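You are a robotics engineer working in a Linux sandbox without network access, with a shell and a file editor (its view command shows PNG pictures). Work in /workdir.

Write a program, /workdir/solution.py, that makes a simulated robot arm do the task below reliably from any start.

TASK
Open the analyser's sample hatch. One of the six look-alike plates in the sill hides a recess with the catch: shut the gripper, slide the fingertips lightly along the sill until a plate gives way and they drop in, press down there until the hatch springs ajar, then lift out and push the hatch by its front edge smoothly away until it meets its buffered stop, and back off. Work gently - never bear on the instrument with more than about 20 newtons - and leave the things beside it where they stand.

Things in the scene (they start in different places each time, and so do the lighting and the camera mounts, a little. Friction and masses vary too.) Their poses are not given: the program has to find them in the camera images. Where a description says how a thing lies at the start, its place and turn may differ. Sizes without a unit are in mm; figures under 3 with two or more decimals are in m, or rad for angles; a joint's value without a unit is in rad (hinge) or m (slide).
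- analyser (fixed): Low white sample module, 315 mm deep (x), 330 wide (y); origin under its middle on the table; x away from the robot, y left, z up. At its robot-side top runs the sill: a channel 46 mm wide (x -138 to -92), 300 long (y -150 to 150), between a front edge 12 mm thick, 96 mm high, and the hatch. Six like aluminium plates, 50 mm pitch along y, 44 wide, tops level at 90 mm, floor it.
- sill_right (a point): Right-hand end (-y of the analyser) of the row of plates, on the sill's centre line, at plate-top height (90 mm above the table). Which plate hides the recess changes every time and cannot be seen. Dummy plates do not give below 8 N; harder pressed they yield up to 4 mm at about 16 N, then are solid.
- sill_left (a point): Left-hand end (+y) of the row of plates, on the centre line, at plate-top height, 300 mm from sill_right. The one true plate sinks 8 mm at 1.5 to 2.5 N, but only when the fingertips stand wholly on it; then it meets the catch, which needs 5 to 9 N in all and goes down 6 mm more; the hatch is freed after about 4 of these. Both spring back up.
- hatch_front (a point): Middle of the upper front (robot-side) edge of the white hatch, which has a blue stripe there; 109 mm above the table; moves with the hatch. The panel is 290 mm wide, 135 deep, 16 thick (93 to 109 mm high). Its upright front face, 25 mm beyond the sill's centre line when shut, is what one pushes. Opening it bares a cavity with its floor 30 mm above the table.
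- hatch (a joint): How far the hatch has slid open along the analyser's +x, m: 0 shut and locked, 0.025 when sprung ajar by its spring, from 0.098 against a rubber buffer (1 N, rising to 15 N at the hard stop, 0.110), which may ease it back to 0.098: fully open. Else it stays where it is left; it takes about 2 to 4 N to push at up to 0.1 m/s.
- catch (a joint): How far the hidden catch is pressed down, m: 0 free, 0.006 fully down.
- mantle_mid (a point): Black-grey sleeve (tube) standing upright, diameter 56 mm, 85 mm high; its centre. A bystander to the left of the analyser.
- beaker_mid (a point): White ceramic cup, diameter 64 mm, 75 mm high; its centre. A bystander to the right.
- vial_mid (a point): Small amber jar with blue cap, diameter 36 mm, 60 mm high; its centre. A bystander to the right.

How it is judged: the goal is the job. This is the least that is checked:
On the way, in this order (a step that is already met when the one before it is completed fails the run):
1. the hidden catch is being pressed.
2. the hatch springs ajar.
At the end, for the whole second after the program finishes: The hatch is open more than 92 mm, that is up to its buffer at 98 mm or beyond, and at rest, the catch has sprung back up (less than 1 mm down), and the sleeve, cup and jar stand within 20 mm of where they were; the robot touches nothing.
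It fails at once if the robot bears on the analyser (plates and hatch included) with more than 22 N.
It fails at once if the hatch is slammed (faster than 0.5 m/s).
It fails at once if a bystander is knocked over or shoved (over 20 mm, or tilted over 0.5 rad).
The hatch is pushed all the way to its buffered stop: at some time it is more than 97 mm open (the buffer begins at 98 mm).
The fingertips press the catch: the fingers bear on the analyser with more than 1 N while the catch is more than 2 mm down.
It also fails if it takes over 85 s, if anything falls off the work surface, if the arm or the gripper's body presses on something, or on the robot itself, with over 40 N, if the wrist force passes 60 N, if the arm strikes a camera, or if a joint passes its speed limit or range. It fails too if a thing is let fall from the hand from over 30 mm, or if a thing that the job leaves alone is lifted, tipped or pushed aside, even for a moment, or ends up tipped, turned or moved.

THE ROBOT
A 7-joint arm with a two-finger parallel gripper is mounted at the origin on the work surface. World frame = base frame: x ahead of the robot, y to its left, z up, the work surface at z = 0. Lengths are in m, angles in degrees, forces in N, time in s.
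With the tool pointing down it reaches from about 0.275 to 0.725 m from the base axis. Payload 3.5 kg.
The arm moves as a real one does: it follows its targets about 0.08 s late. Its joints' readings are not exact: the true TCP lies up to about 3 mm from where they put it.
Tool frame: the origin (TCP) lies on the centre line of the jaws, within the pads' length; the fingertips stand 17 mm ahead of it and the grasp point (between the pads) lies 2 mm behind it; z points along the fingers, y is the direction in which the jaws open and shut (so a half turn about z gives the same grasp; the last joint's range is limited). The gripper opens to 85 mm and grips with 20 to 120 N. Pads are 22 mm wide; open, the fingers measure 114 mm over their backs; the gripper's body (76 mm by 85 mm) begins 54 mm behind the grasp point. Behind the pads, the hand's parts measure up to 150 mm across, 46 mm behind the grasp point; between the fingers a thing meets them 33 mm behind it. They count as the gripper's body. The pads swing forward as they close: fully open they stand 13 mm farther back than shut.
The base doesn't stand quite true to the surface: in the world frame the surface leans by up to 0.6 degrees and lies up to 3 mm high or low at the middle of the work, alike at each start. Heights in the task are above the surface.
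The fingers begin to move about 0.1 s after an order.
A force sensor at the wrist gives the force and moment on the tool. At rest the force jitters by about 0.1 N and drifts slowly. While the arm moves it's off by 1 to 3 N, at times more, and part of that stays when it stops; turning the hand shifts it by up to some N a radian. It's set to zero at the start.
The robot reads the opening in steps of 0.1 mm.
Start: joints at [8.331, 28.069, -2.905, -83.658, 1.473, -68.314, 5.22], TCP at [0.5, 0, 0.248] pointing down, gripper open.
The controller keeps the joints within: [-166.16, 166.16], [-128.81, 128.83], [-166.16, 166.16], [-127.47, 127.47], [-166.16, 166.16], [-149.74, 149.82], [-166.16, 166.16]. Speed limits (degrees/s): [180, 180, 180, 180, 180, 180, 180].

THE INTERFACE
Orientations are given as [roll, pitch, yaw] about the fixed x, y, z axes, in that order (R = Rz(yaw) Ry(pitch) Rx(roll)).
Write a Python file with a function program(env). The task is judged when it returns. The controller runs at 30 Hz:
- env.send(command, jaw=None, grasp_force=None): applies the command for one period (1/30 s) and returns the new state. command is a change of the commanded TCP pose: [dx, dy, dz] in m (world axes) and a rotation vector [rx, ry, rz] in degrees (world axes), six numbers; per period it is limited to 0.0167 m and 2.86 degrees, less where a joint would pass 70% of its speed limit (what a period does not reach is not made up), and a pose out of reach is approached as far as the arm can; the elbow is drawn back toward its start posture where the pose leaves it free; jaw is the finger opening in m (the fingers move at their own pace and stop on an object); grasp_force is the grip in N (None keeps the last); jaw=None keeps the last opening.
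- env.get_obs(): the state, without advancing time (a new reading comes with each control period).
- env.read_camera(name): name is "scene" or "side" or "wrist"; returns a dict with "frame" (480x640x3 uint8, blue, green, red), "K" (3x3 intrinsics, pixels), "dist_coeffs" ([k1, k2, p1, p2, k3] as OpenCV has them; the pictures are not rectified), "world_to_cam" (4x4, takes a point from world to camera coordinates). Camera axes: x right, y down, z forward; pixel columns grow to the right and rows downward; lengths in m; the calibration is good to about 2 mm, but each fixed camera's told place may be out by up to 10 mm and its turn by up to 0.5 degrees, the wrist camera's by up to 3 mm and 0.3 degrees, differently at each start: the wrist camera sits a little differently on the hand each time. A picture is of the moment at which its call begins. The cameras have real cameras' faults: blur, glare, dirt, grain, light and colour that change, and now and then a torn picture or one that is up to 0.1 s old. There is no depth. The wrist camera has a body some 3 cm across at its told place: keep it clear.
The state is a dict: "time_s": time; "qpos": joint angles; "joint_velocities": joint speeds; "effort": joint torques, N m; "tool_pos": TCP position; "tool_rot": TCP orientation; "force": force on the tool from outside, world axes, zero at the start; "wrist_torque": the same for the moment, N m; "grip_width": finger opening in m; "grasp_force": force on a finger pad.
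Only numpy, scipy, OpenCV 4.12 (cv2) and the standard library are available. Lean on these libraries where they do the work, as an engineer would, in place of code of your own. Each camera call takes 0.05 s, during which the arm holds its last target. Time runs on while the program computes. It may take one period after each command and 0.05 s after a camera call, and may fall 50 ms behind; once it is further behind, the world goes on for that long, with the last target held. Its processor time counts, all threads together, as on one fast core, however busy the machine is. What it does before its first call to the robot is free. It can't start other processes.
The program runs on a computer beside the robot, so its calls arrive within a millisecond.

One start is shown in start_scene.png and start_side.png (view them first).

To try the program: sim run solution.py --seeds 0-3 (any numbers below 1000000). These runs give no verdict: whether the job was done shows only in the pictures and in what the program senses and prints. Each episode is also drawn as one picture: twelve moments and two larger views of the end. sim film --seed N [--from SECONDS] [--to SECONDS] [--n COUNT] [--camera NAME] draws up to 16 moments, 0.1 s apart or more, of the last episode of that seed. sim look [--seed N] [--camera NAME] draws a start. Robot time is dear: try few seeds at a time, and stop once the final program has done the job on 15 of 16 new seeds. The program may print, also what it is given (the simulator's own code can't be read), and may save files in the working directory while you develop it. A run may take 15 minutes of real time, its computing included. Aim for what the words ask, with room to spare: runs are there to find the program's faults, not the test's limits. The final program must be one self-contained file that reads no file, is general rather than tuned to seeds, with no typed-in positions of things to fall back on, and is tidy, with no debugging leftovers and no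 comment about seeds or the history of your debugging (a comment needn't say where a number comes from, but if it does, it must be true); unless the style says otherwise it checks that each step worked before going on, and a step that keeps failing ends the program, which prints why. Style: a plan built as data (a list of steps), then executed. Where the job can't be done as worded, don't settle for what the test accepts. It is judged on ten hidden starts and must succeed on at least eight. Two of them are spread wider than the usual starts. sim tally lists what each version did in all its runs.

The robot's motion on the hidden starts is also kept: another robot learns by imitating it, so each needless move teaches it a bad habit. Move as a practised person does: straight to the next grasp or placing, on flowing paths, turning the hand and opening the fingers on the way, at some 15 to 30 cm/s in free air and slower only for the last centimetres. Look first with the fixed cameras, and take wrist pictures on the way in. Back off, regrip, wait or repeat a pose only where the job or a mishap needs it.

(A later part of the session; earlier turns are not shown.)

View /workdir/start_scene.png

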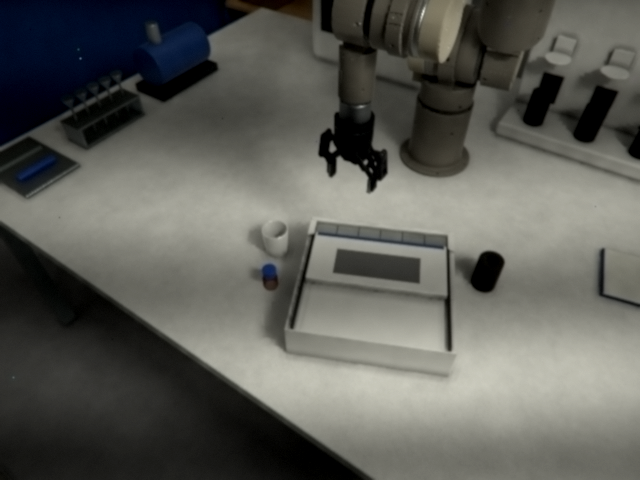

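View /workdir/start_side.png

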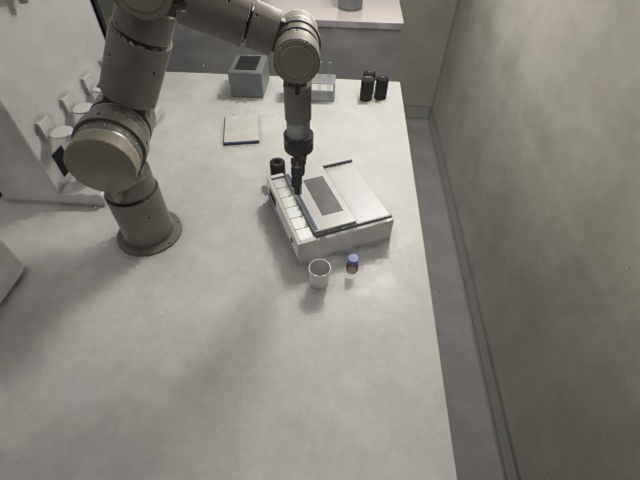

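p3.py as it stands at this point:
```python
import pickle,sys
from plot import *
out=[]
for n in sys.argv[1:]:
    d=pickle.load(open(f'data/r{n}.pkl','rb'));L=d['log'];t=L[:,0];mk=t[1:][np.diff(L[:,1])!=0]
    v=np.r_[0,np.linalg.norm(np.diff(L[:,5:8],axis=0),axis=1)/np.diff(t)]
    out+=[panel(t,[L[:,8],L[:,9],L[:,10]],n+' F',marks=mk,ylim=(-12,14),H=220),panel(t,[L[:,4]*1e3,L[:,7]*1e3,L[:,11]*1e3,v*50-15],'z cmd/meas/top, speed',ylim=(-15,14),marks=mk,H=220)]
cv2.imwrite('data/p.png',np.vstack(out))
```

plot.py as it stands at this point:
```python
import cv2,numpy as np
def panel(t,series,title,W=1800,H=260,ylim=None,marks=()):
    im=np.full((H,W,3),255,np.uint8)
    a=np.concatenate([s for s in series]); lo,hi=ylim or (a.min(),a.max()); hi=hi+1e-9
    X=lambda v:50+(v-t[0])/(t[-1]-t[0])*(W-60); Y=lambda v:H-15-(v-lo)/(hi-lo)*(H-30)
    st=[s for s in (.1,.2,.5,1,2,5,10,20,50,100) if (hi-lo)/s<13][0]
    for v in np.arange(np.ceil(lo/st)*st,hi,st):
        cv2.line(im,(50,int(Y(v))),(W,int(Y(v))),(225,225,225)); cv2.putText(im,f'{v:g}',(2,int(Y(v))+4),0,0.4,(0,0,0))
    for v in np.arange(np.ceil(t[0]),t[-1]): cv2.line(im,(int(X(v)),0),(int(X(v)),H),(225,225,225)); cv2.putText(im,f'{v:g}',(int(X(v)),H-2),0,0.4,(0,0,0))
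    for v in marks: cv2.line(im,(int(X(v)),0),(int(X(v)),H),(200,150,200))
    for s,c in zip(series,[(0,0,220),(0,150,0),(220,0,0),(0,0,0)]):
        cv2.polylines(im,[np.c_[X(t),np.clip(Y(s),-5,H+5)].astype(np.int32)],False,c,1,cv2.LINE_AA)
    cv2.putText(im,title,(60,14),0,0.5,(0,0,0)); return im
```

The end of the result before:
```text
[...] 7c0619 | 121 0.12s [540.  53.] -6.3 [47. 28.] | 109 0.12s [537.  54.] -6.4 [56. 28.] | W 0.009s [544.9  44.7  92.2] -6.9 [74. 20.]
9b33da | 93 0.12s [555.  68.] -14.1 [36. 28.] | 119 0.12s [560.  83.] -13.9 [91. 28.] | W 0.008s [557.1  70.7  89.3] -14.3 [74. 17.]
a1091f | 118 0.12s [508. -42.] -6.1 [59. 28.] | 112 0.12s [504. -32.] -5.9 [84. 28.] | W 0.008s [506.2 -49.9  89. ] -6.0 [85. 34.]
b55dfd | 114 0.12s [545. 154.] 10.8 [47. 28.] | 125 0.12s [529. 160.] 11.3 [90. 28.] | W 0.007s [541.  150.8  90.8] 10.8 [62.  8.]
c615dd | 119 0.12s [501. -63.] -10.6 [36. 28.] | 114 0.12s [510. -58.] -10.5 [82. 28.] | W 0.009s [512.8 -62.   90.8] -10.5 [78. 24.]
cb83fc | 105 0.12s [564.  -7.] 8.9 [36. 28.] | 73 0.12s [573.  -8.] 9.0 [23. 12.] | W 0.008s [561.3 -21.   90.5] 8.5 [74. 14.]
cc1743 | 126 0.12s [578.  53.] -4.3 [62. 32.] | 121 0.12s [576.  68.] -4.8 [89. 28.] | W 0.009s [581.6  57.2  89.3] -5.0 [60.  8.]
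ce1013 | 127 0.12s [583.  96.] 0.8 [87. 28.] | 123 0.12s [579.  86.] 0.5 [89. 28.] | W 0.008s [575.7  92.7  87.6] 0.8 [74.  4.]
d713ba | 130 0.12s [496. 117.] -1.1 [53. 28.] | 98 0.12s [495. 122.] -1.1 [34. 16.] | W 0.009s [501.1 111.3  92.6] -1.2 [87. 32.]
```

```bash
cd /workdir; cat solution.py harness.py > dev.py; sim run dev.py --seeds 0-3
```

```text
seed 0: ran (8.01 s, 0.24 s of it while the program computed)
  peaks (forces smoothed over 0.04 s; joint_speed as a share of its limit): {'wrist_N': 7.61, 'joint_speed': 0.28}
  printed:
    The hatch stands 98 mm open.
    c615dd sill [512.6 -62.5  90.8] -10.5 head -1 plate 0.125 top 0.9
    fixes [([0.0, 0.5, -0.0], -0.05), ([-0.0, -0.5, 0.0], 0.05)]
    peak/dur [(1, 4.8, 0.8), (2, 6.3, 1.8), (4, 7.9, 0.4), (5, 7.7, 0.6), (6, 7.1, 1.6), (7, 8.3, 0.7)] q4max -61.0
seed 1: ran (8.75 s, 0.25 s of it while the program computed)
  peaks (forces smoothed over 0.04 s; joint_speed as a share of its limit): {'wrist_N': 11.42, 'joint_speed': 0.16}
  printed:
    The hatch stands 97 mm open.
    ce1013 sill [575.4  92.8  88.9] 0.8 head 1 plate -0.075 top 2.6
    fixes [([0.2, -0.1, -1.1], -0.05), ([-0.2, 0.1, 1.1], 0.05)]
    peak/dur [(1, 5.2, 0.9), (2, 7.8, 1.0), (3, 12.3, 1.3), (4, 7.0, 0.6), (5, 9.3, 0.6), (6, 6.5, 1.6), (7, 7.5, 0.7)] q4max -49.0
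seed 2: ran (8.07 s, 0.23 s of it while the program computed)
  peaks (forces smoothed over 0.04 s; joint_speed as a share of its limit): {'wrist_N': 7.62, 'joint_speed': 0.13}
  printed:
    The hatch stands 98 mm open.
    cb83fc sill [561.6 -21.9  89.9] 8.6 head -1 plate 0.125 top 1.8
    fixes [([-0.2, 0.8, 0.7], -0.09), ([0.2, -0.8, -0.7], 0.09)]
    peak/dur [(1, 4.1, 0.9), (2, 6.8, 1.7), (4, 8.3, 0.4), (5, 8.2, 0.6), (6, 6.1, 1.6), (7, 7.6, 0.7)] q4max -55.0
seed 3: ran (11.43 s, 0.23 s of it while the program computed)
  peaks (forces smoothed over 0.04 s; joint_speed as a share of its limit): {'wrist_N': 25.23, 'joint_speed': 0.23}
  printed:
    Step 'slide along the sill' failed: the hand met 24 N.
    Step 'slide along the sill' failed: the hand met 24 N.
    Step 'slide along the sill' failed: the hand met 28 N.
    It keeps failing, so the job is given up.
    44924f sill [498.7 -45.4  92.2] 21.1 head -1 plate 0.075 top -0.3
    fixes [([-0.3, 0.7, -0.0], 0.0), ([0.3, -0.7, 0.0], -0.0)]
    peak/dur [(1, 5.3, 7.1), (2, 10.2, 7.4), (3, 28.9, 7.6)] q4max -84.0
seed 0 drawn, picture: /workdir/pics/film_29_0.png
seed 1 drawn, picture: /workdir/pics/film_29_1.png
seed 2 drawn, picture: /workdir/pics/film_29_2.png
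seed 3 drawn, picture: /workdir/pics/film_29_3.png
4 run
```

```bash
cd /workdir; python3 p3.py c615dd ce1013 44924f; cat > p4.py <<'E'
import pickle,sys,numpy as np
L=pickle.load(open(f'data/r{sys.argv[1]}.pkl','rb'))['log']
for l in L:
    if float(sys.argv[2])<l[0]<float(sys.argv[3]):
        c=l[2:5]*1e3;m=l[5:8]*1e3;F=l[8:11]
        print(f"{l[0]:.2f} {l[1]:.0f} c {c[0]:5.1f} {c[1]:6.1f} {c[2]:6.2f} | m {m[0]:5.1f} {m[1]:6.1f} {m[2]:6.2f} | F {F[0]:5.1f} {F[1]:5.1f} {F[2]:5.1f} | top {l[11]*1e3:.2f} {l[12]*1e3:.0f}")
E
python3 p4.py 44924f 2.0 4.2; python3 p4.py ce1013 2.2 4
```

View /workdir/data/p.png

View /workdir/pics/film_29_1.png

```text
2.03 2 c  -0.0  123.0   4.44 | m  -0.7  121.9   5.70 | F  -0.2   0.6  -0.0 | top 0.00 125
2.07 2 c  -0.0  123.0   4.04 | m  -0.8  121.9   5.23 | F  -0.3   0.4  -0.1 | top 0.00 125
2.10 2 c  -0.0  123.0   3.64 | m  -0.9  121.9   4.77 | F  -0.4   0.5  -0.2 | top 0.00 125
2.13 2 c  -0.0  123.0   3.24 | m  -0.9  121.9   4.30 | F  -0.4   0.1   0.0 | top 0.00 125
2.17 2 c  -0.0  123.0   2.84 | m  -1.0  121.9   3.84 | F  -0.4   0.5   0.0 | top 0.00 125
2.20 2 c  -0.0  123.0   2.44 | m  -1.1  121.9   3.39 | F  -0.1   0.7  -0.2 | top 0.00 125
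2.23 2 c  -0.0  123.0   2.04 | m  -1.2  121.9   2.94 | F  -0.0   0.7   0.2 | top 0.00 125
2.27 2 c  -0.0  123.0   1.64 | m  -1.3  121.9   2.50 | F   0.4   0.6   0.1 | top 0.00 125
2.30 2 c  -0.0  123.0   1.24 | m  -1.4  121.9   2.06 | F   0.1   0.3   0.1 | top 0.00 125
2.33 2 c  -0.0  123.0   0.84 | m  -1.4  121.9   1.63 | F   0.1   0.7   0.0 | top 0.00 125
2.37 2 c  -0.0  123.0   0.44 | m  -1.5  121.9   1.21 | F   0.1   0.7  -0.1 | top 0.00 125
2.40 2 c  -0.0  123.0   0.04 | m  -1.4  121.9   0.84 | F  -0.4   0.1   0.6 | top 0.00 125
2.43 2 c  -0.0  123.0  -0.36 | m  -1.1  121.9   0.51 | F  -0.0   0.1   0.4 | top 0.00 125
2.47 2 c  -0.0  123.0  -0.76 | m  -1.0  121.9   0.19 | F  -0.2   0.6   1.0 | top 0.00 125
2.50 2 c  -0.0  123.0  -1.16 | m  -1.0  121.9  -0.07 | F  -2.1   1.9   8.3 | top 0.00 125
2.53 2 c  -0.0  123.0  -0.37 | m  -1.0  121.9  -0.18 | F  -2.9   2.4   9.4 | top -0.07 125
2.57 3 c  -0.0  122.8   0.03 | m  -1.0  121.9  -0.34 | F  -2.7   2.2   9.1 | top -0.10 75
2.60 3 c  -0.0  122.5   0.43 | m  -1.0  121.9  -0.31 | F  -2.9   2.6   8.6 | top -0.17 75
2.63 3 c  -0.0  122.0   0.81 | m  -0.9  121.8  -0.00 | F  -4.2   3.4   7.9 | top -0.22 75
2.67 3 c  -0.0  121.3   1.12 | m  -0.6  121.6   0.16 | F  -0.8   1.3   0.5 | top -0.15 75
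2.70 3 c  -0.0  120.5   0.72 | m  -0.4  121.4   0.21 | F  -0.3   1.6   0.2 | top -0.15 75
2.73 3 c  -0.0  119.5   0.32 | m  -0.3  121.0   0.44 | F  -0.1   0.5  -0.3 | top -0.15 75
2.77 3 c  -0.0  118.3  -0.08 | m   0.2  120.5   0.82 | F   0.1   0.6   0.0 | top -0.15 75
2.80 3 c  -0.0  117.0  -0.48 | m   0.5  119.7   0.92 | F   0.4   0.3   0.4 | top -0.15 75
2.83 3 c  -0.0  115.7  -0.88 | m   0.2  118.5   0.60 | F   0.4   0.8   0.7 | top -0.15 75
2.87 3 c  -0.0  114.3  -1.28 | m  -0.3  117.1   0.10 | F   0.2   1.3   0.8 | top -0.15 75
2.90 3 c  -0.0  113.0  -1.68 | m  -0.2  116.4  -0.28 | F  -1.7  10.1   9.1 | top -0.15 75
2.93 3 c  -0.0  111.7  -1.28 | m  -0.2  115.9  -0.70 | F  -1.5  11.3   9.8 | top -0.19 75
2.97 3 c  -0.0  110.3  -0.88 | m  -0.1  115.1  -1.14 | F  -0.8  11.6   9.7 | top -0.34 75
3.00 3 c  -0.0  109.0  -0.48 | m   0.0  113.8  -1.30 | F  -1.3  12.0   9.9 | top -0.58 75
3.03 3 c  -0.0  107.7  -0.08 | m   0.3  112.4  -1.02 | F  -2.1  11.0   9.6 | top -0.80 75
3.07 3 c  -0.0  106.3   0.32 | m   0.5  110.9  -0.55 | F  -2.3  10.3  10.1 | top -0.86 75
3.10 3 c  -0.0  105.0   0.72 | m   0.7  109.3  -0.12 | F  -1.8  10.0   8.6 | top -0.77 75
3.13 3 c  -0.0  103.7   1.10 | m   0.6  107.1   0.21 | F   0.3   1.0   0.4 | top -0.57 75
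3.17 3 c  -0.0  102.3   0.70 | m  -0.0  104.9   0.40 | F  -0.3   0.9  -0.8 | top -0.57 75
3.20 3 c  -0.0  101.0   0.30 | m  -0.3  102.8   0.81 | F  -0.5  -0.1  -0.2 | top -0.57 75
3.23 3 c  -0.0   99.7  -0.10 | m  -0.1  101.2   1.14 | F  -0.2  -0.2   0.4 | top -0.57 75
3.27 3 c  -0.0   98.3  -0.50 | m  -0.1   99.9   1.00 | F   0.2   0.5   0.0 | top -0.57 75
3.30 3 c  -0.0   97.0  -0.90 | m  -0.4   98.7   0.48 | F   0.2   0.3  -0.2 | top -0.57 75
3.33 3 c  -0.0   95.7  -1.30 | m  -0.7   97.6  -0.09 | F   0.2   4.8   8.3 | top -0.57 75
3.37 3 c  -0.0   94.3  -0.94 | m  -0.6   97.5  -0.36 | F  -4.3  14.7  18.1 | top -0.43 75
3.40 3 c  -0.6   97.5  -0.36 | m  -0.6   97.4  -0.61 | F  -5.0  17.1  18.9 | top -0.43 75
3.43 3 c  -0.9   97.9   0.12 | m  -0.7   97.4  -0.88 | F  -4.9  20.4  19.8 | top -0.43 75
3.47 3 c  -1.1   98.4   1.32 | m  -0.6   97.5  -0.74 | F  -4.1  13.0  18.8 | top -0.43 75
3.50 3 c  -1.3   98.9   3.25 | m  -0.6   97.6  -0.16 | F  -3.7   6.5  10.9 | top -0.43 75
3.53 3 c  -1.5   99.3   5.88 | m  -0.9   97.3   0.37 | F   0.8   0.8  -0.3 | top -0.43 75
3.57 3 c  -1.7   99.6   8.53 | m  -2.1   96.9   1.23 | F  -0.4   1.2  -0.8 | top -0.43 75
3.60 3 c  -1.8   99.8  11.18 | m  -3.6   96.9   3.11 | F  -1.1   0.4  -0.7 | top -0.43 75
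3.63 3 c  -1.9   99.9  13.84 | m  -4.2   97.3   5.85 | F  -0.3  -0.1  -1.0 | top -0.43 75
3.67 3 c  -1.9  100.1  16.51 | m  -4.2   97.6   8.94 | F  -0.2   0.4   0.1 | top -0.43 75
3.70 3 c  -2.0  100.2  19.17 | m  -3.8   97.9  12.19 | F   0.4   0.5  -0.3 | top -0.43 75
3.73 3 c  -2.0  100.3  21.83 | m  -3.2   98.0  15.51 | F   0.3   0.4   1.0 | top -0.43 75
3.77 3 c  -2.1  100.3  24.50 | m  -2.7   98.2  18.70 | F   0.8   0.7   1.1 | top -0.43 75
3.80 3 c  -2.1  100.4  27.17 | m  -2.4   98.4  21.67 | F   1.0   1.3  -0.4 | top -0.43 75
3.83 3 c  -2.1  100.4  29.83 | m  -2.4   98.7  24.45 | F   0.8   1.1  -0.3 | top -0.43 75
3.87 3 c  -2.1  100.5  32.50 | m  -2.5   98.9  27.14 | F  -0.0   1.1  -0.6 | top -0.43 75
3.90 3 c  -2.1  100.5  35.17 | m  -2.6   99.0  29.80 | F   0.3   0.4   0.0 | top -0.43 75
3.93 3 c  -2.1  100.5  37.33 | m  -2.7   99.1  32.42 | F   0.6   0.8   0.5 | top -0.43 75
3.97 3 c  -2.2  100.5  38.78 | m  -2.7   99.2  35.01 | F  -0.2   0.4   0.6 | top -0.43 75
4.00 3 c  -2.2  100.5  39.59 | m  -2.5   99.2  37.40 | F   0.1  -0.5   0.8 | top -0.43 75
4.03 3 c  -2.2  100.5  39.76 | m  -2.1   99.2  39.31 | F   0.0  -0.1   0.7 | top -0.43 75
4.07 3 c  -2.2  100.5  40.00 | m  -1.8   99.2  40.50 | F  -0.0   0.1   0.9 | top -0.43 75
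4.10 1 c  -2.1  101.0  40.76 | m  -1.8   99.1  40.95 | F  -0.1   0.5   0.9 | top -0.43 125
4.13 1 c  -2.0  101.9  42.08 | m  -2.1   99.2  40.95 | F   0.2   0.1  -0.2 | top -0.43 125
4.17 1 c  -1.9  103.1  43.92 | m  -2.8   99.5  40.99 | F   0.4   0.1  -0.8 | top -0.43 125
2.22 2 c   0.0 -123.0   2.58 | m   0.0 -124.0   3.81 | F   0.4  -0.3  -0.8 | top 0.00 -125
2.25 2 c   0.0 -123.0   2.18 | m  -0.0 -124.0   3.38 | F   0.7   0.1  -0.5 | top 0.00 -125
2.28 2 c   0.0 -123.0   1.78 | m  -0.0 -124.1   2.96 | F   0.5   0.1   0.0 | top 0.00 -125
2.32 2 c   0.0 -123.0   1.38 | m  -0.0 -124.1   2.58 | F  -0.1   0.5   4.1 | top 0.00 -125
2.35 2 c   0.0 -123.0   2.28 | m   0.0 -124.1   2.54 | F  -2.1   1.3   7.4 | top 2.58 -125
2.38 3 c   0.0 -122.8   2.55 | m   0.0 -124.1   2.54 | F  -1.9   1.1   6.9 | top 2.57 -75
2.42 3 c   0.0 -122.5   2.76 | m   0.0 -124.1   2.51 | F  -2.2   0.8   8.5 | top 2.56 -75
2.45 3 c   0.0 -122.0   3.13 | m   0.0 -124.1   2.52 | F  -2.4   1.0   8.0 | top 2.54 -75
2.48 3 c   0.0 -121.3   3.45 | m   0.0 -124.1   2.52 | F  -2.4   0.9   7.8 | top 2.54 -75
2.52 3 c   0.0 -120.5   3.75 | m   0.0 -124.1   2.52 | F  -2.3   0.6   8.3 | top 2.53 -75
2.55 3 c   0.0 -119.5   4.11 | m   0.0 -124.1   2.57 | F  -1.1  -0.2   5.6 | top 2.53 -75
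2.58 3 c   0.0 -118.3   4.19 | m   0.0 -123.9   2.66 | F  -0.1  -2.3   2.1 | top 2.54 -75
2.62 3 c   0.0 -117.0   3.92 | m   0.0 -123.2   2.74 | F   0.4  -1.3   1.4 | top 2.54 -75
2.65 3 c   0.0 -115.7   3.58 | m  -0.0 -122.1   2.81 | F   0.6  -1.0   0.8 | top 2.54 -75
2.68 3 c   0.0 -114.3   3.18 | m  -0.2 -120.5   2.80 | F   0.1  -1.4   0.7 | top 2.54 -75
2.72 3 c   0.0 -113.0   2.78 | m  -0.5 -118.8   2.71 | F   0.6  -2.0   1.2 | top 2.54 -75
2.75 3 c   0.0 -111.7   2.42 | m  -0.7 -117.4   2.60 | F   0.3  -4.9   4.4 | top 2.54 -75
2.78 3 c   0.0 -110.3   2.38 | m  -0.6 -116.3   2.59 | F  -0.5  -4.6   5.6 | top 2.54 -75
2.82 3 c   0.0 -109.0   2.46 | m  -0.5 -115.4   2.57 | F  -1.0  -7.6   7.1 | top 2.56 -75
2.85 3 c   0.0 -107.7   2.69 | m  -0.4 -114.3   2.59 | F  -0.2  -7.3   6.1 | top 2.56 -75
2.88 3 c   0.0 -106.3   2.82 | m  -0.3 -112.8   2.61 | F  -0.4  -5.6   5.1 | top 2.57 -75
2.92 3 c   0.0 -105.0   2.85 | m  -0.3 -110.9   2.63 | F  -0.5  -4.8   3.2 | top 2.58 -75
2.95 3 c   0.0 -103.7   2.69 | m  -0.3 -109.0   2.67 | F  -1.1  -2.9   2.5 | top 2.58 -75
2.98 3 c   0.0 -102.3   2.45 | m  -0.3 -107.3   2.67 | F  -0.4  -2.5   1.8 | top 2.58 -75
3.02 3 c   0.0 -101.0   2.16 | m  -0.3 -105.9   2.66 | F   0.1  -3.0   2.4 | top 2.58 -75
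3.05 3 c   0.0  -99.7   1.92 | m  -0.2 -104.8   2.63 | F  -0.1  -5.0   3.6 | top 2.58 -75
3.08 3 c   0.0  -98.3   1.80 | m  -0.1 -103.9   2.60 | F  -0.7  -6.5   5.5 | top 2.58 -75
3.12 3 c   0.0  -97.0   1.87 | m  -0.1 -103.1   2.57 | F  -0.1  -8.2   7.2 | top 2.59 -75
3.15 3 c   0.0  -95.7   2.12 | m   0.0 -102.1   2.55 | F  -0.1  -8.9   8.5 | top 2.58 -75
3.18 3 c   0.0  -94.3   2.49 | m   0.1 -100.9   2.57 | F  -0.1  -8.7   7.2 | top 2.57 -75
3.22 3 c   0.0  -93.0   2.72 | m   0.1  -99.2   2.61 | F   0.8  -6.0   4.7 | top 2.57 -75
3.25 3 c   0.0  -91.7   2.71 | m   0.0  -97.2   2.66 | F   0.8  -3.2   2.1 | top 2.58 -75
3.28 3 c   0.0  -90.3   2.44 | m  -0.0  -95.2   2.71 | F   0.6  -1.8   1.5 | top 2.58 -75
3.32 3 c   0.0  -89.0   2.11 | m  -0.1  -93.4   2.72 | F  -0.3  -1.2   0.7 | top 2.58 -75
3.35 3 c   0.0  -87.7   1.71 | m  -0.1  -91.8   2.56 | F  -0.8  -1.9   0.6 | top 2.58 -75
3.38 3 c   0.0  -86.3   1.31 | m  -0.1  -90.4   2.29 | F  -0.1  -2.1   0.8 | top 2.58 -75
3.42 3 c   0.0  -85.0   0.91 | m  -0.1  -89.0   2.05 | F   0.7  -1.3   1.5 | top 2.58 -75
3.45 3 c   0.0  -83.7   0.58 | m  -0.0  -87.7   1.92 | F  -0.1  -1.5   1.6 | top 2.58 -75
3.48 3 c   0.0  -82.3   0.26 | m   0.1  -86.3   1.81 | F   0.6  -1.4   0.7 | top 2.58 -75
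3.52 3 c   0.0  -81.0  -0.14 | m   0.2  -84.9   1.65 | F  -1.0  -1.3   1.0 | top 2.58 -75
3.55 3 c   0.0  -79.7  -0.52 | m   0.3  -83.5   1.47 | F   0.1  -1.0   0.2 | top 2.58 -75
3.58 3 c   0.0  -78.3  -0.92 | m   0.4  -82.1   1.30 | F  -0.2  -1.6   0.2 | top 2.58 -75
3.62 3 c   0.0  -77.0  -1.32 | m   0.5  -80.8   1.05 | F   0.5  -1.9   0.4 | top 2.58 -75
3.65 3 c   0.0  -75.7  -1.72 | m   0.6  -79.5   0.60 | F   0.2  -1.7   0.3 | top 2.58 -75
3.68 3 c   0.0  -74.7  -2.12 | m   0.5  -78.2   0.03 | F  -0.2  -1.7   0.1 | top 2.58 -75
3.72 4 c   0.0  -74.7  -2.63 | m   0.4  -76.9  -0.57 | F   0.4  -1.5   1.1 | top 2.58 -75
3.75 4 c   0.0  -74.7  -3.25 | m   0.3  -75.7  -1.15 | F   1.3  -1.1   1.1 | top 2.58 -75
3.78 4 c   0.0  -74.7  -3.92 | m   0.3  -75.0  -1.74 | F   0.5  -0.5   1.3 | top 2.58 -75
3.82 4 c   0.0  -74.7  -4.58 | m   0.3  -74.9  -2.39 | F   0.6  -0.7   1.2 | top 2.58 -75
3.85 4 c   0.0  -74.7  -5.21 | m   0.3  -75.0  -3.12 | F   0.4   1.4   1.2 | top 2.58 -75
3.88 4 c   0.0  -74.7  -5.80 | m   0.3  -75.0  -3.91 | F   0.3   0.7   1.7 | top 2.58 -75
3.92 4 c   0.0  -74.7  -6.36 | m   0.3  -74.9  -4.65 | F   0.3  -0.6   1.4 | top 2.58 -75
3.95 4 c   0.0  -74.7  -6.88 | m   0.3  -74.9  -5.29 | F   0.4  -0.8   4.8 | top 2.58 -75
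3.98 4 c   0.0  -74.7  -7.37 | m   0.3  -75.0  -5.71 | F  -0.5   1.1   6.0 | top 2.58 -75
```

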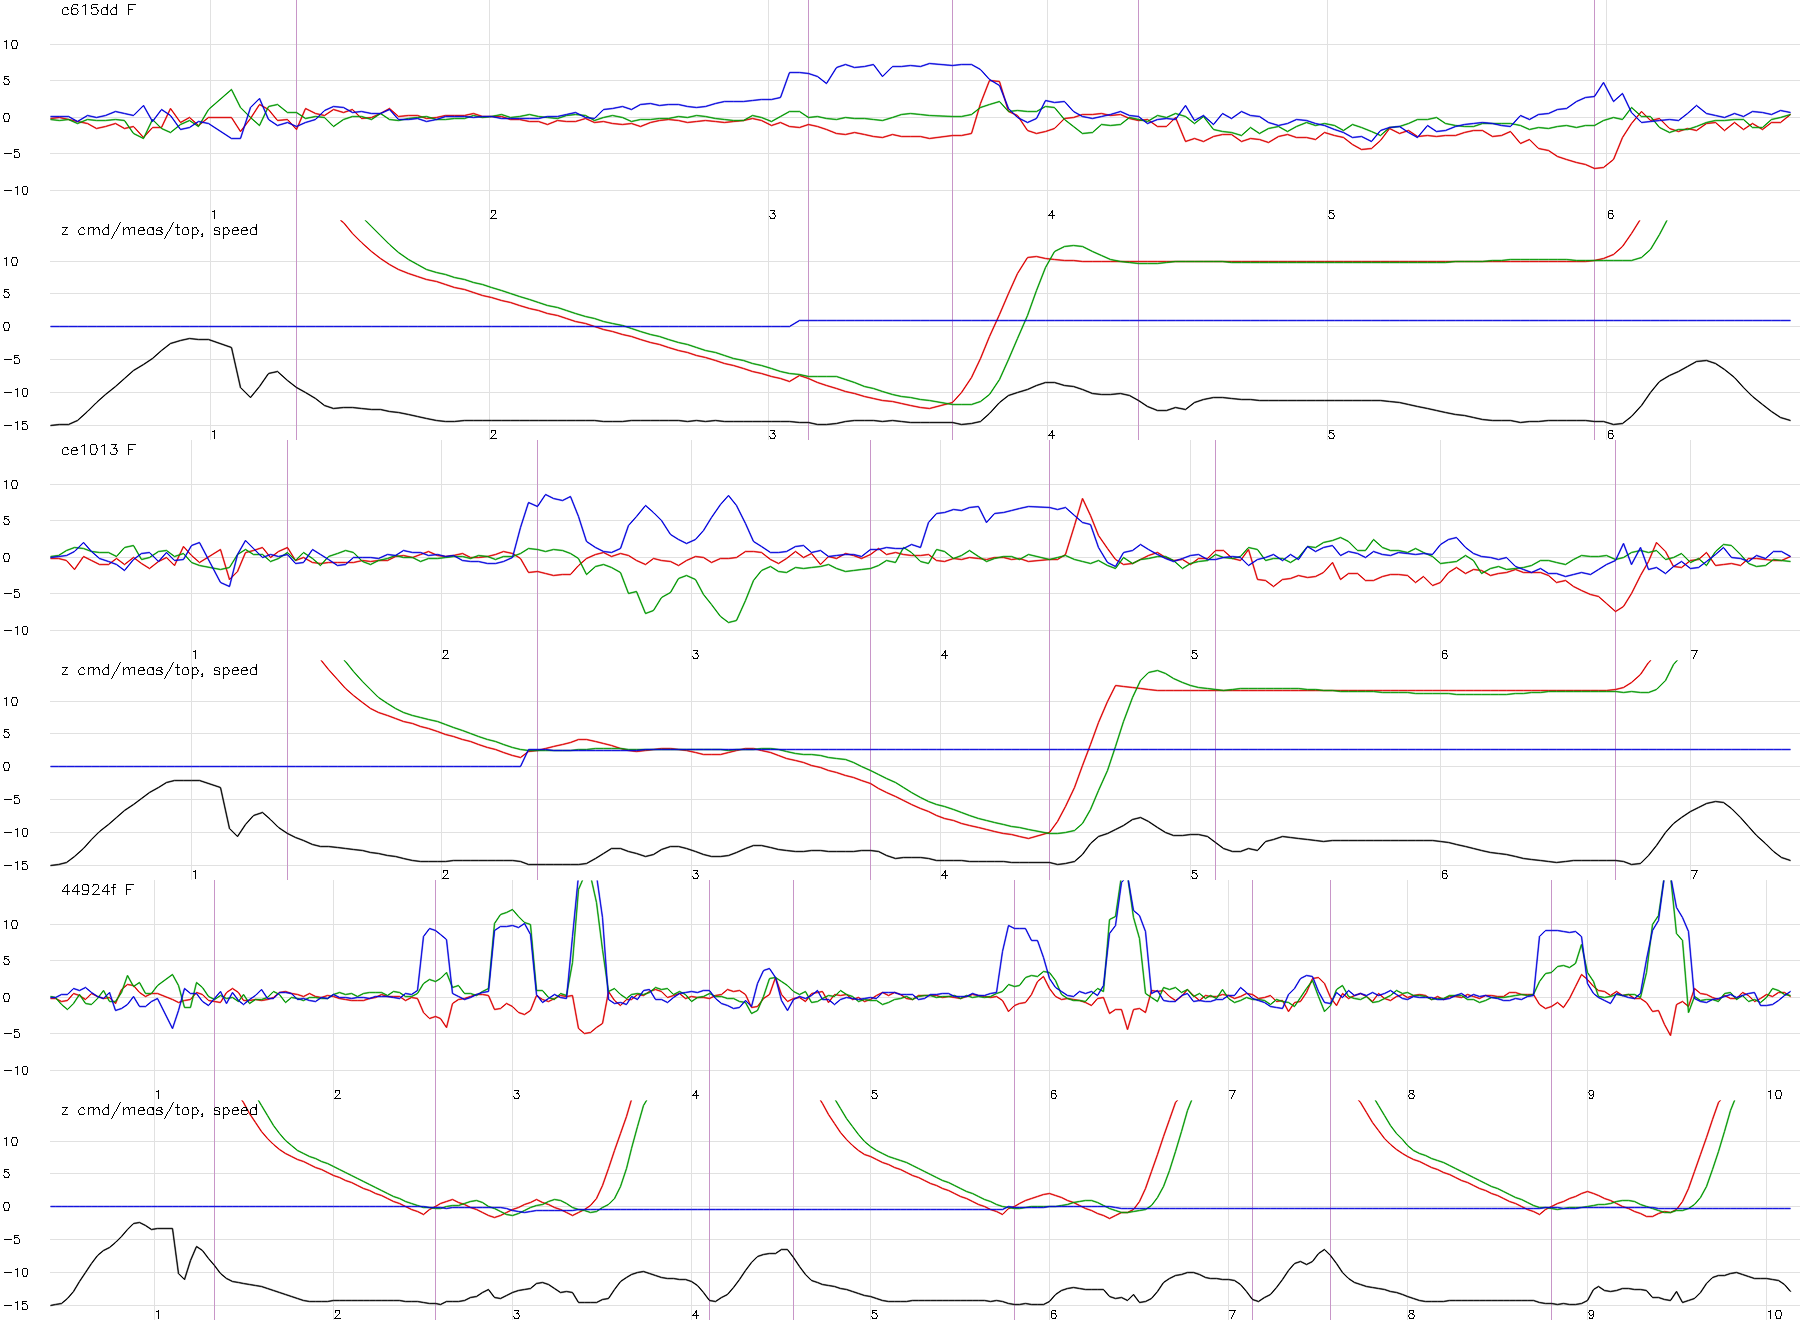

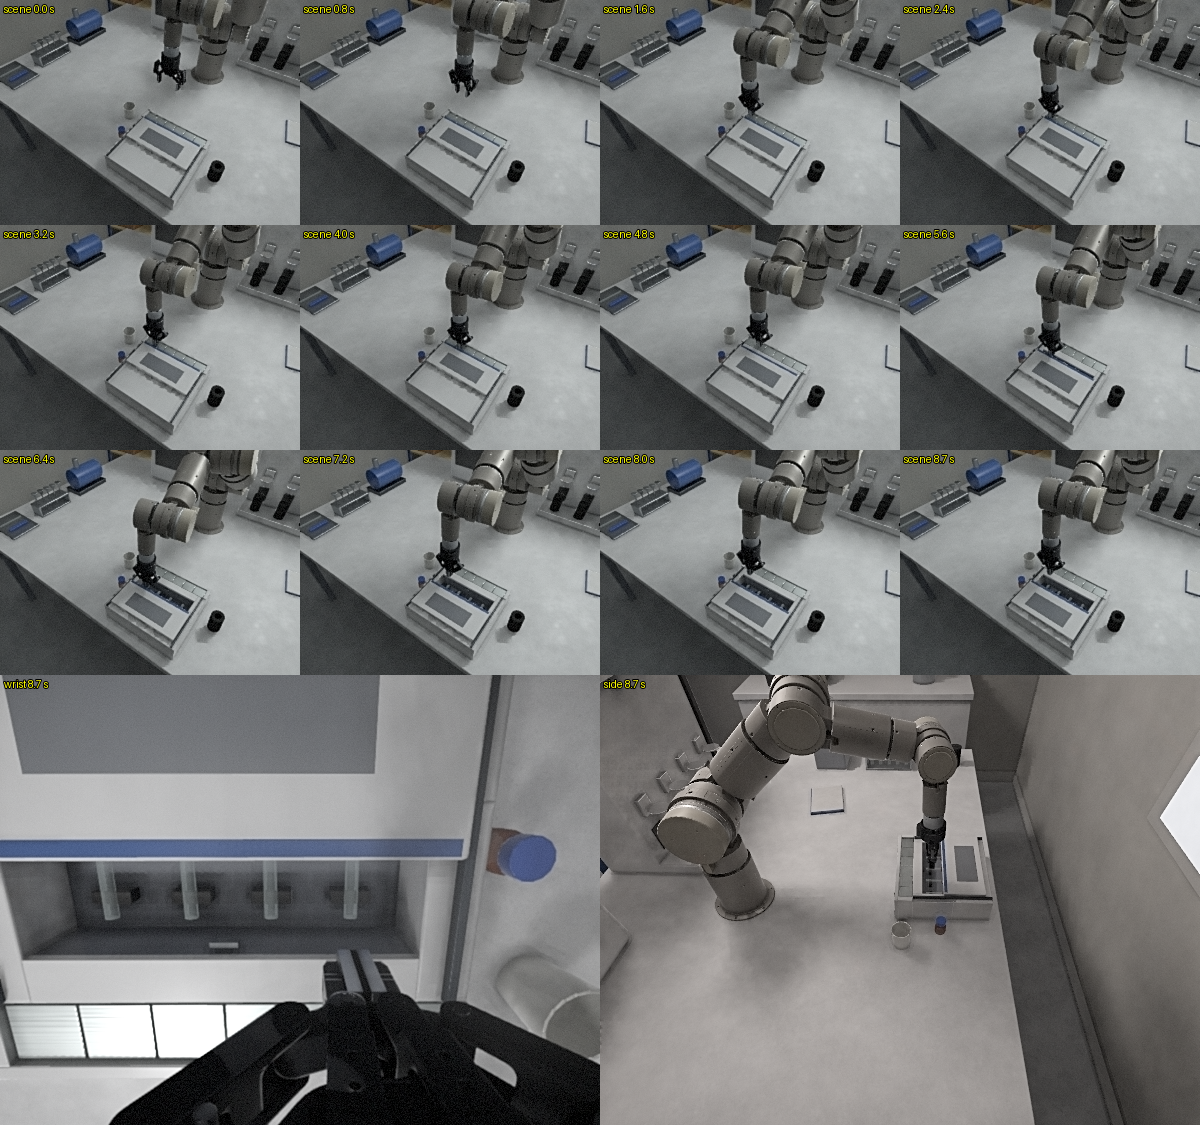

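```bash
cd /workdir; cat > exp2_tail.py <<'E'

import pickle,hashlib
def program(env):
    global SKID_TILT
    tag=hashlib.md5(env.read_camera('scene')['world_to_cam'].tobytes()).hexdigest()[:6]
    j=Job(env); j.find_analyser(); out=[]
    lo,hi=RANGE.get(tag,(-0.125,0.125))
    h=1 if tag!='44924f' else -1
    for k,g,tilt,fd in SETS:
        rot=j.attitude([(0,0,0)],h*np.radians(tilt))
        y0=lo if h>0 else hi
        j.hand.speed=0
        j.hand.glide(j.sill.to_world([j.target+(0,0,0.02),(0,y0,0.06),(0,y0,0.025)]),0.2,0.06,rot,guarded=False)
        j.heading=h;j.plate=y0-h*0.002; j.touch_down()
        I=j.target[2]+0.0003; log=[]; v=0; z0=j.tip[2]
        try:
          while (j.target[1]-(hi if h>0 else lo))*h<0:
            e=np.clip(j.force[2]-fd,-5,5); I+=g*1e-3*e; v=min(0.04,v+0.1*DT); t=j.target
            j.step([0,t[1]+h*v*DT,I+k*1e-3*e])
            s=env.get_obs()
            log.append([s['time_s'],*j.target,*j.tip,*j.force,*s['qpos'],*s['effort']])
            if j.tip[2]<z0-0.003 or (j.tip[2]<np.mean([l[6] for l in log[-25:]])-0.0008 and j.force[2]<3):
                print('drop at',j.tip)
                c=np.round((j.tip[1]-0.025)/0.05)*0.05+0.025
                if h>0: hi=c-0.05
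                else: lo=c+0.05
                break
        except StepFailed as r: print(r,j.tip)
        j.withdraw(); L=np.array(log); out.append(((k,g,tilt,fd,h),L)); F=L[15:,9]
        print(k,g,tilt,h,'n',len(L),'F mean %.1f sd %.1f min %.1f max %.1f |F| %.1f'%(F.mean(),F.std(),F.min(),F.max(),np.linalg.norm(L[:,7:10],axis=1).max()))
        h=-h
        if env.get_obs()['time_s']>74: break
    pickle.dump(out,open(f'data/s{tag}.pkl','wb'))
RANGE={'c615dd':(-0.125,0.075),'cb83fc':(-0.125,0.075)}
SETS=[(0.05,0.01,2,4),(0.1,0.01,2,4),(0.1,0.02,2,4),(0.15,0.02,2,4),(0.05,0.01,-8,4),(0.1,0.02,-8,4),(0.1,0.02,0,4),(0.0,0.015,2,4)]
E
cat solution.py exp2_tail.py > exp2.py; sim run exp2.py --seeds 2-3
cat > p5.py <<'E'
import pickle,sys
from plot import *
rows=[]
for n in sys.argv[1:]:
  col=[]
  for s,L in pickle.load(open(f'data/s{n}.pkl','rb')):
    t=np.abs(L[:,2]-L[0,2])*20+1e-6*np.arange(len(L))
    col.append(panel(t,[-L[:,8]*s[4],(L[:,6]-L[0,6])*5e3,L[:,9],(L[:,3]-L[0,6])*5e3],n+str(s),W=900,H=180,ylim=(-8,14)))
  rows.append(col)
m=max(map(len,rows))
cv2.imwrite('data/p.png',np.hstack([np.vstack(c+[c[0]*0]*(m-len(c))) for c in rows]))
E
python3 p5.py cb83fc 44924f
```

View /workdir/data/p.png

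```text
seed 2: ran (60.08 s, 0.21 s of it while the program computed)
  peaks (forces smoothed over 0.04 s; joint_speed as a share of its limit): {'wrist_N': 14.81, 'joint_speed': 0.38}
  printed:
    0.05 0.01 2 1 n 156 F mean 3.8 sd 1.3 min -0.1 max 5.8 |F| 9.7
    0.1 0.01 2 -1 n 156 F mean 3.5 sd 3.7 min -1.0 max 11.0 |F| 15.5
    0.1 0.02 2 1 n 156 F mean 3.9 sd 1.0 min 0.7 max 5.6 |F| 9.6
    the hand met 17 N [-0.00043255  0.00253187  0.00047686]
    0.15 0.02 2 -1 n 61 F mean 2.6 sd 3.4 min -1.1 max 10.0 |F| 13.7
    0.05 0.01 -8 1 n 156 F mean 3.8 sd 1.3 min -0.4 max 7.2 |F| 11.2
    0.1 0.02 -8 -1 n 156 F mean 3.6 sd 3.5 min -0.9 max 10.4 |F| 12.9
    0.1 0.02 0 1 n 156 F mean 3.9 sd 0.9 min 1.3 max 5.7 |F| 8.9
    0.0 0.015 2 -1 n 156 F mean 3.2 sd 2.3 min -0.8 max 9.2 |F| 14.1
seed 3: ran (46.74 s, 0.21 s of it while the program computed)
  peaks (forces smoothed over 0.04 s; joint_speed as a share of its limit): {'wrist_N': 25.2, 'joint_speed': 0.23}
  printed:
    0.05 0.01 2 -1 n 194 F mean 3.6 sd 3.8 min -0.5 max 10.4 |F| 16.4
    the hand met 19 N [-0.00094954 -0.1095582  -0.00821719]
    0.1 0.01 2 1 n 22 F mean 1.4 sd 3.2 min -4.3 max 4.2 |F| 14.7
    the hand met 19 N [-0.00064528  0.09619407 -0.00019747]
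    0.1 0.02 2 -1 n 28 F mean 1.6 sd 2.4 min -0.8 max 7.0 |F| 11.3
    the hand met 18 N [-0.00066412 -0.1095645  -0.00823937]
    0.15 0.02 2 1 n 22 F mean 1.1 sd 2.7 min -4.0 max 3.5 |F| 14.7
    the hand met 19 N [-0.00074    -0.04376744 -0.00029097]
    0.05 0.01 -8 -1 n 136 F mean 3.5 sd 2.8 min -0.7 max 9.1 |F| 15.6
    the hand met 22 N [-0.00065526 -0.11095868 -0.0071013 ]
    0.1 0.02 -8 1 n 21 F mean 0.5 sd 2.1 min -2.2 max 2.8 |F| 16.4
    the hand met 19 N [-0.00068771  0.05274234 -0.00054802]
    0.1 0.02 0 -1 n 60 F mean 3.4 sd 3.8 min -1.7 max 9.6 |F| 14.5
    the hand met 19 N [-0.00097343 -0.10965622 -0.00835346]
    0.0 0.015 2 1 n 22 F mean 2.2 sd 3.3 min -5.2 max 4.3 |F| 16.3
seed 2 drawn, picture: /workdir/pics/film_31_2.png
seed 3 drawn, picture: /workdir/pics/film_31_3.png
2 run
```

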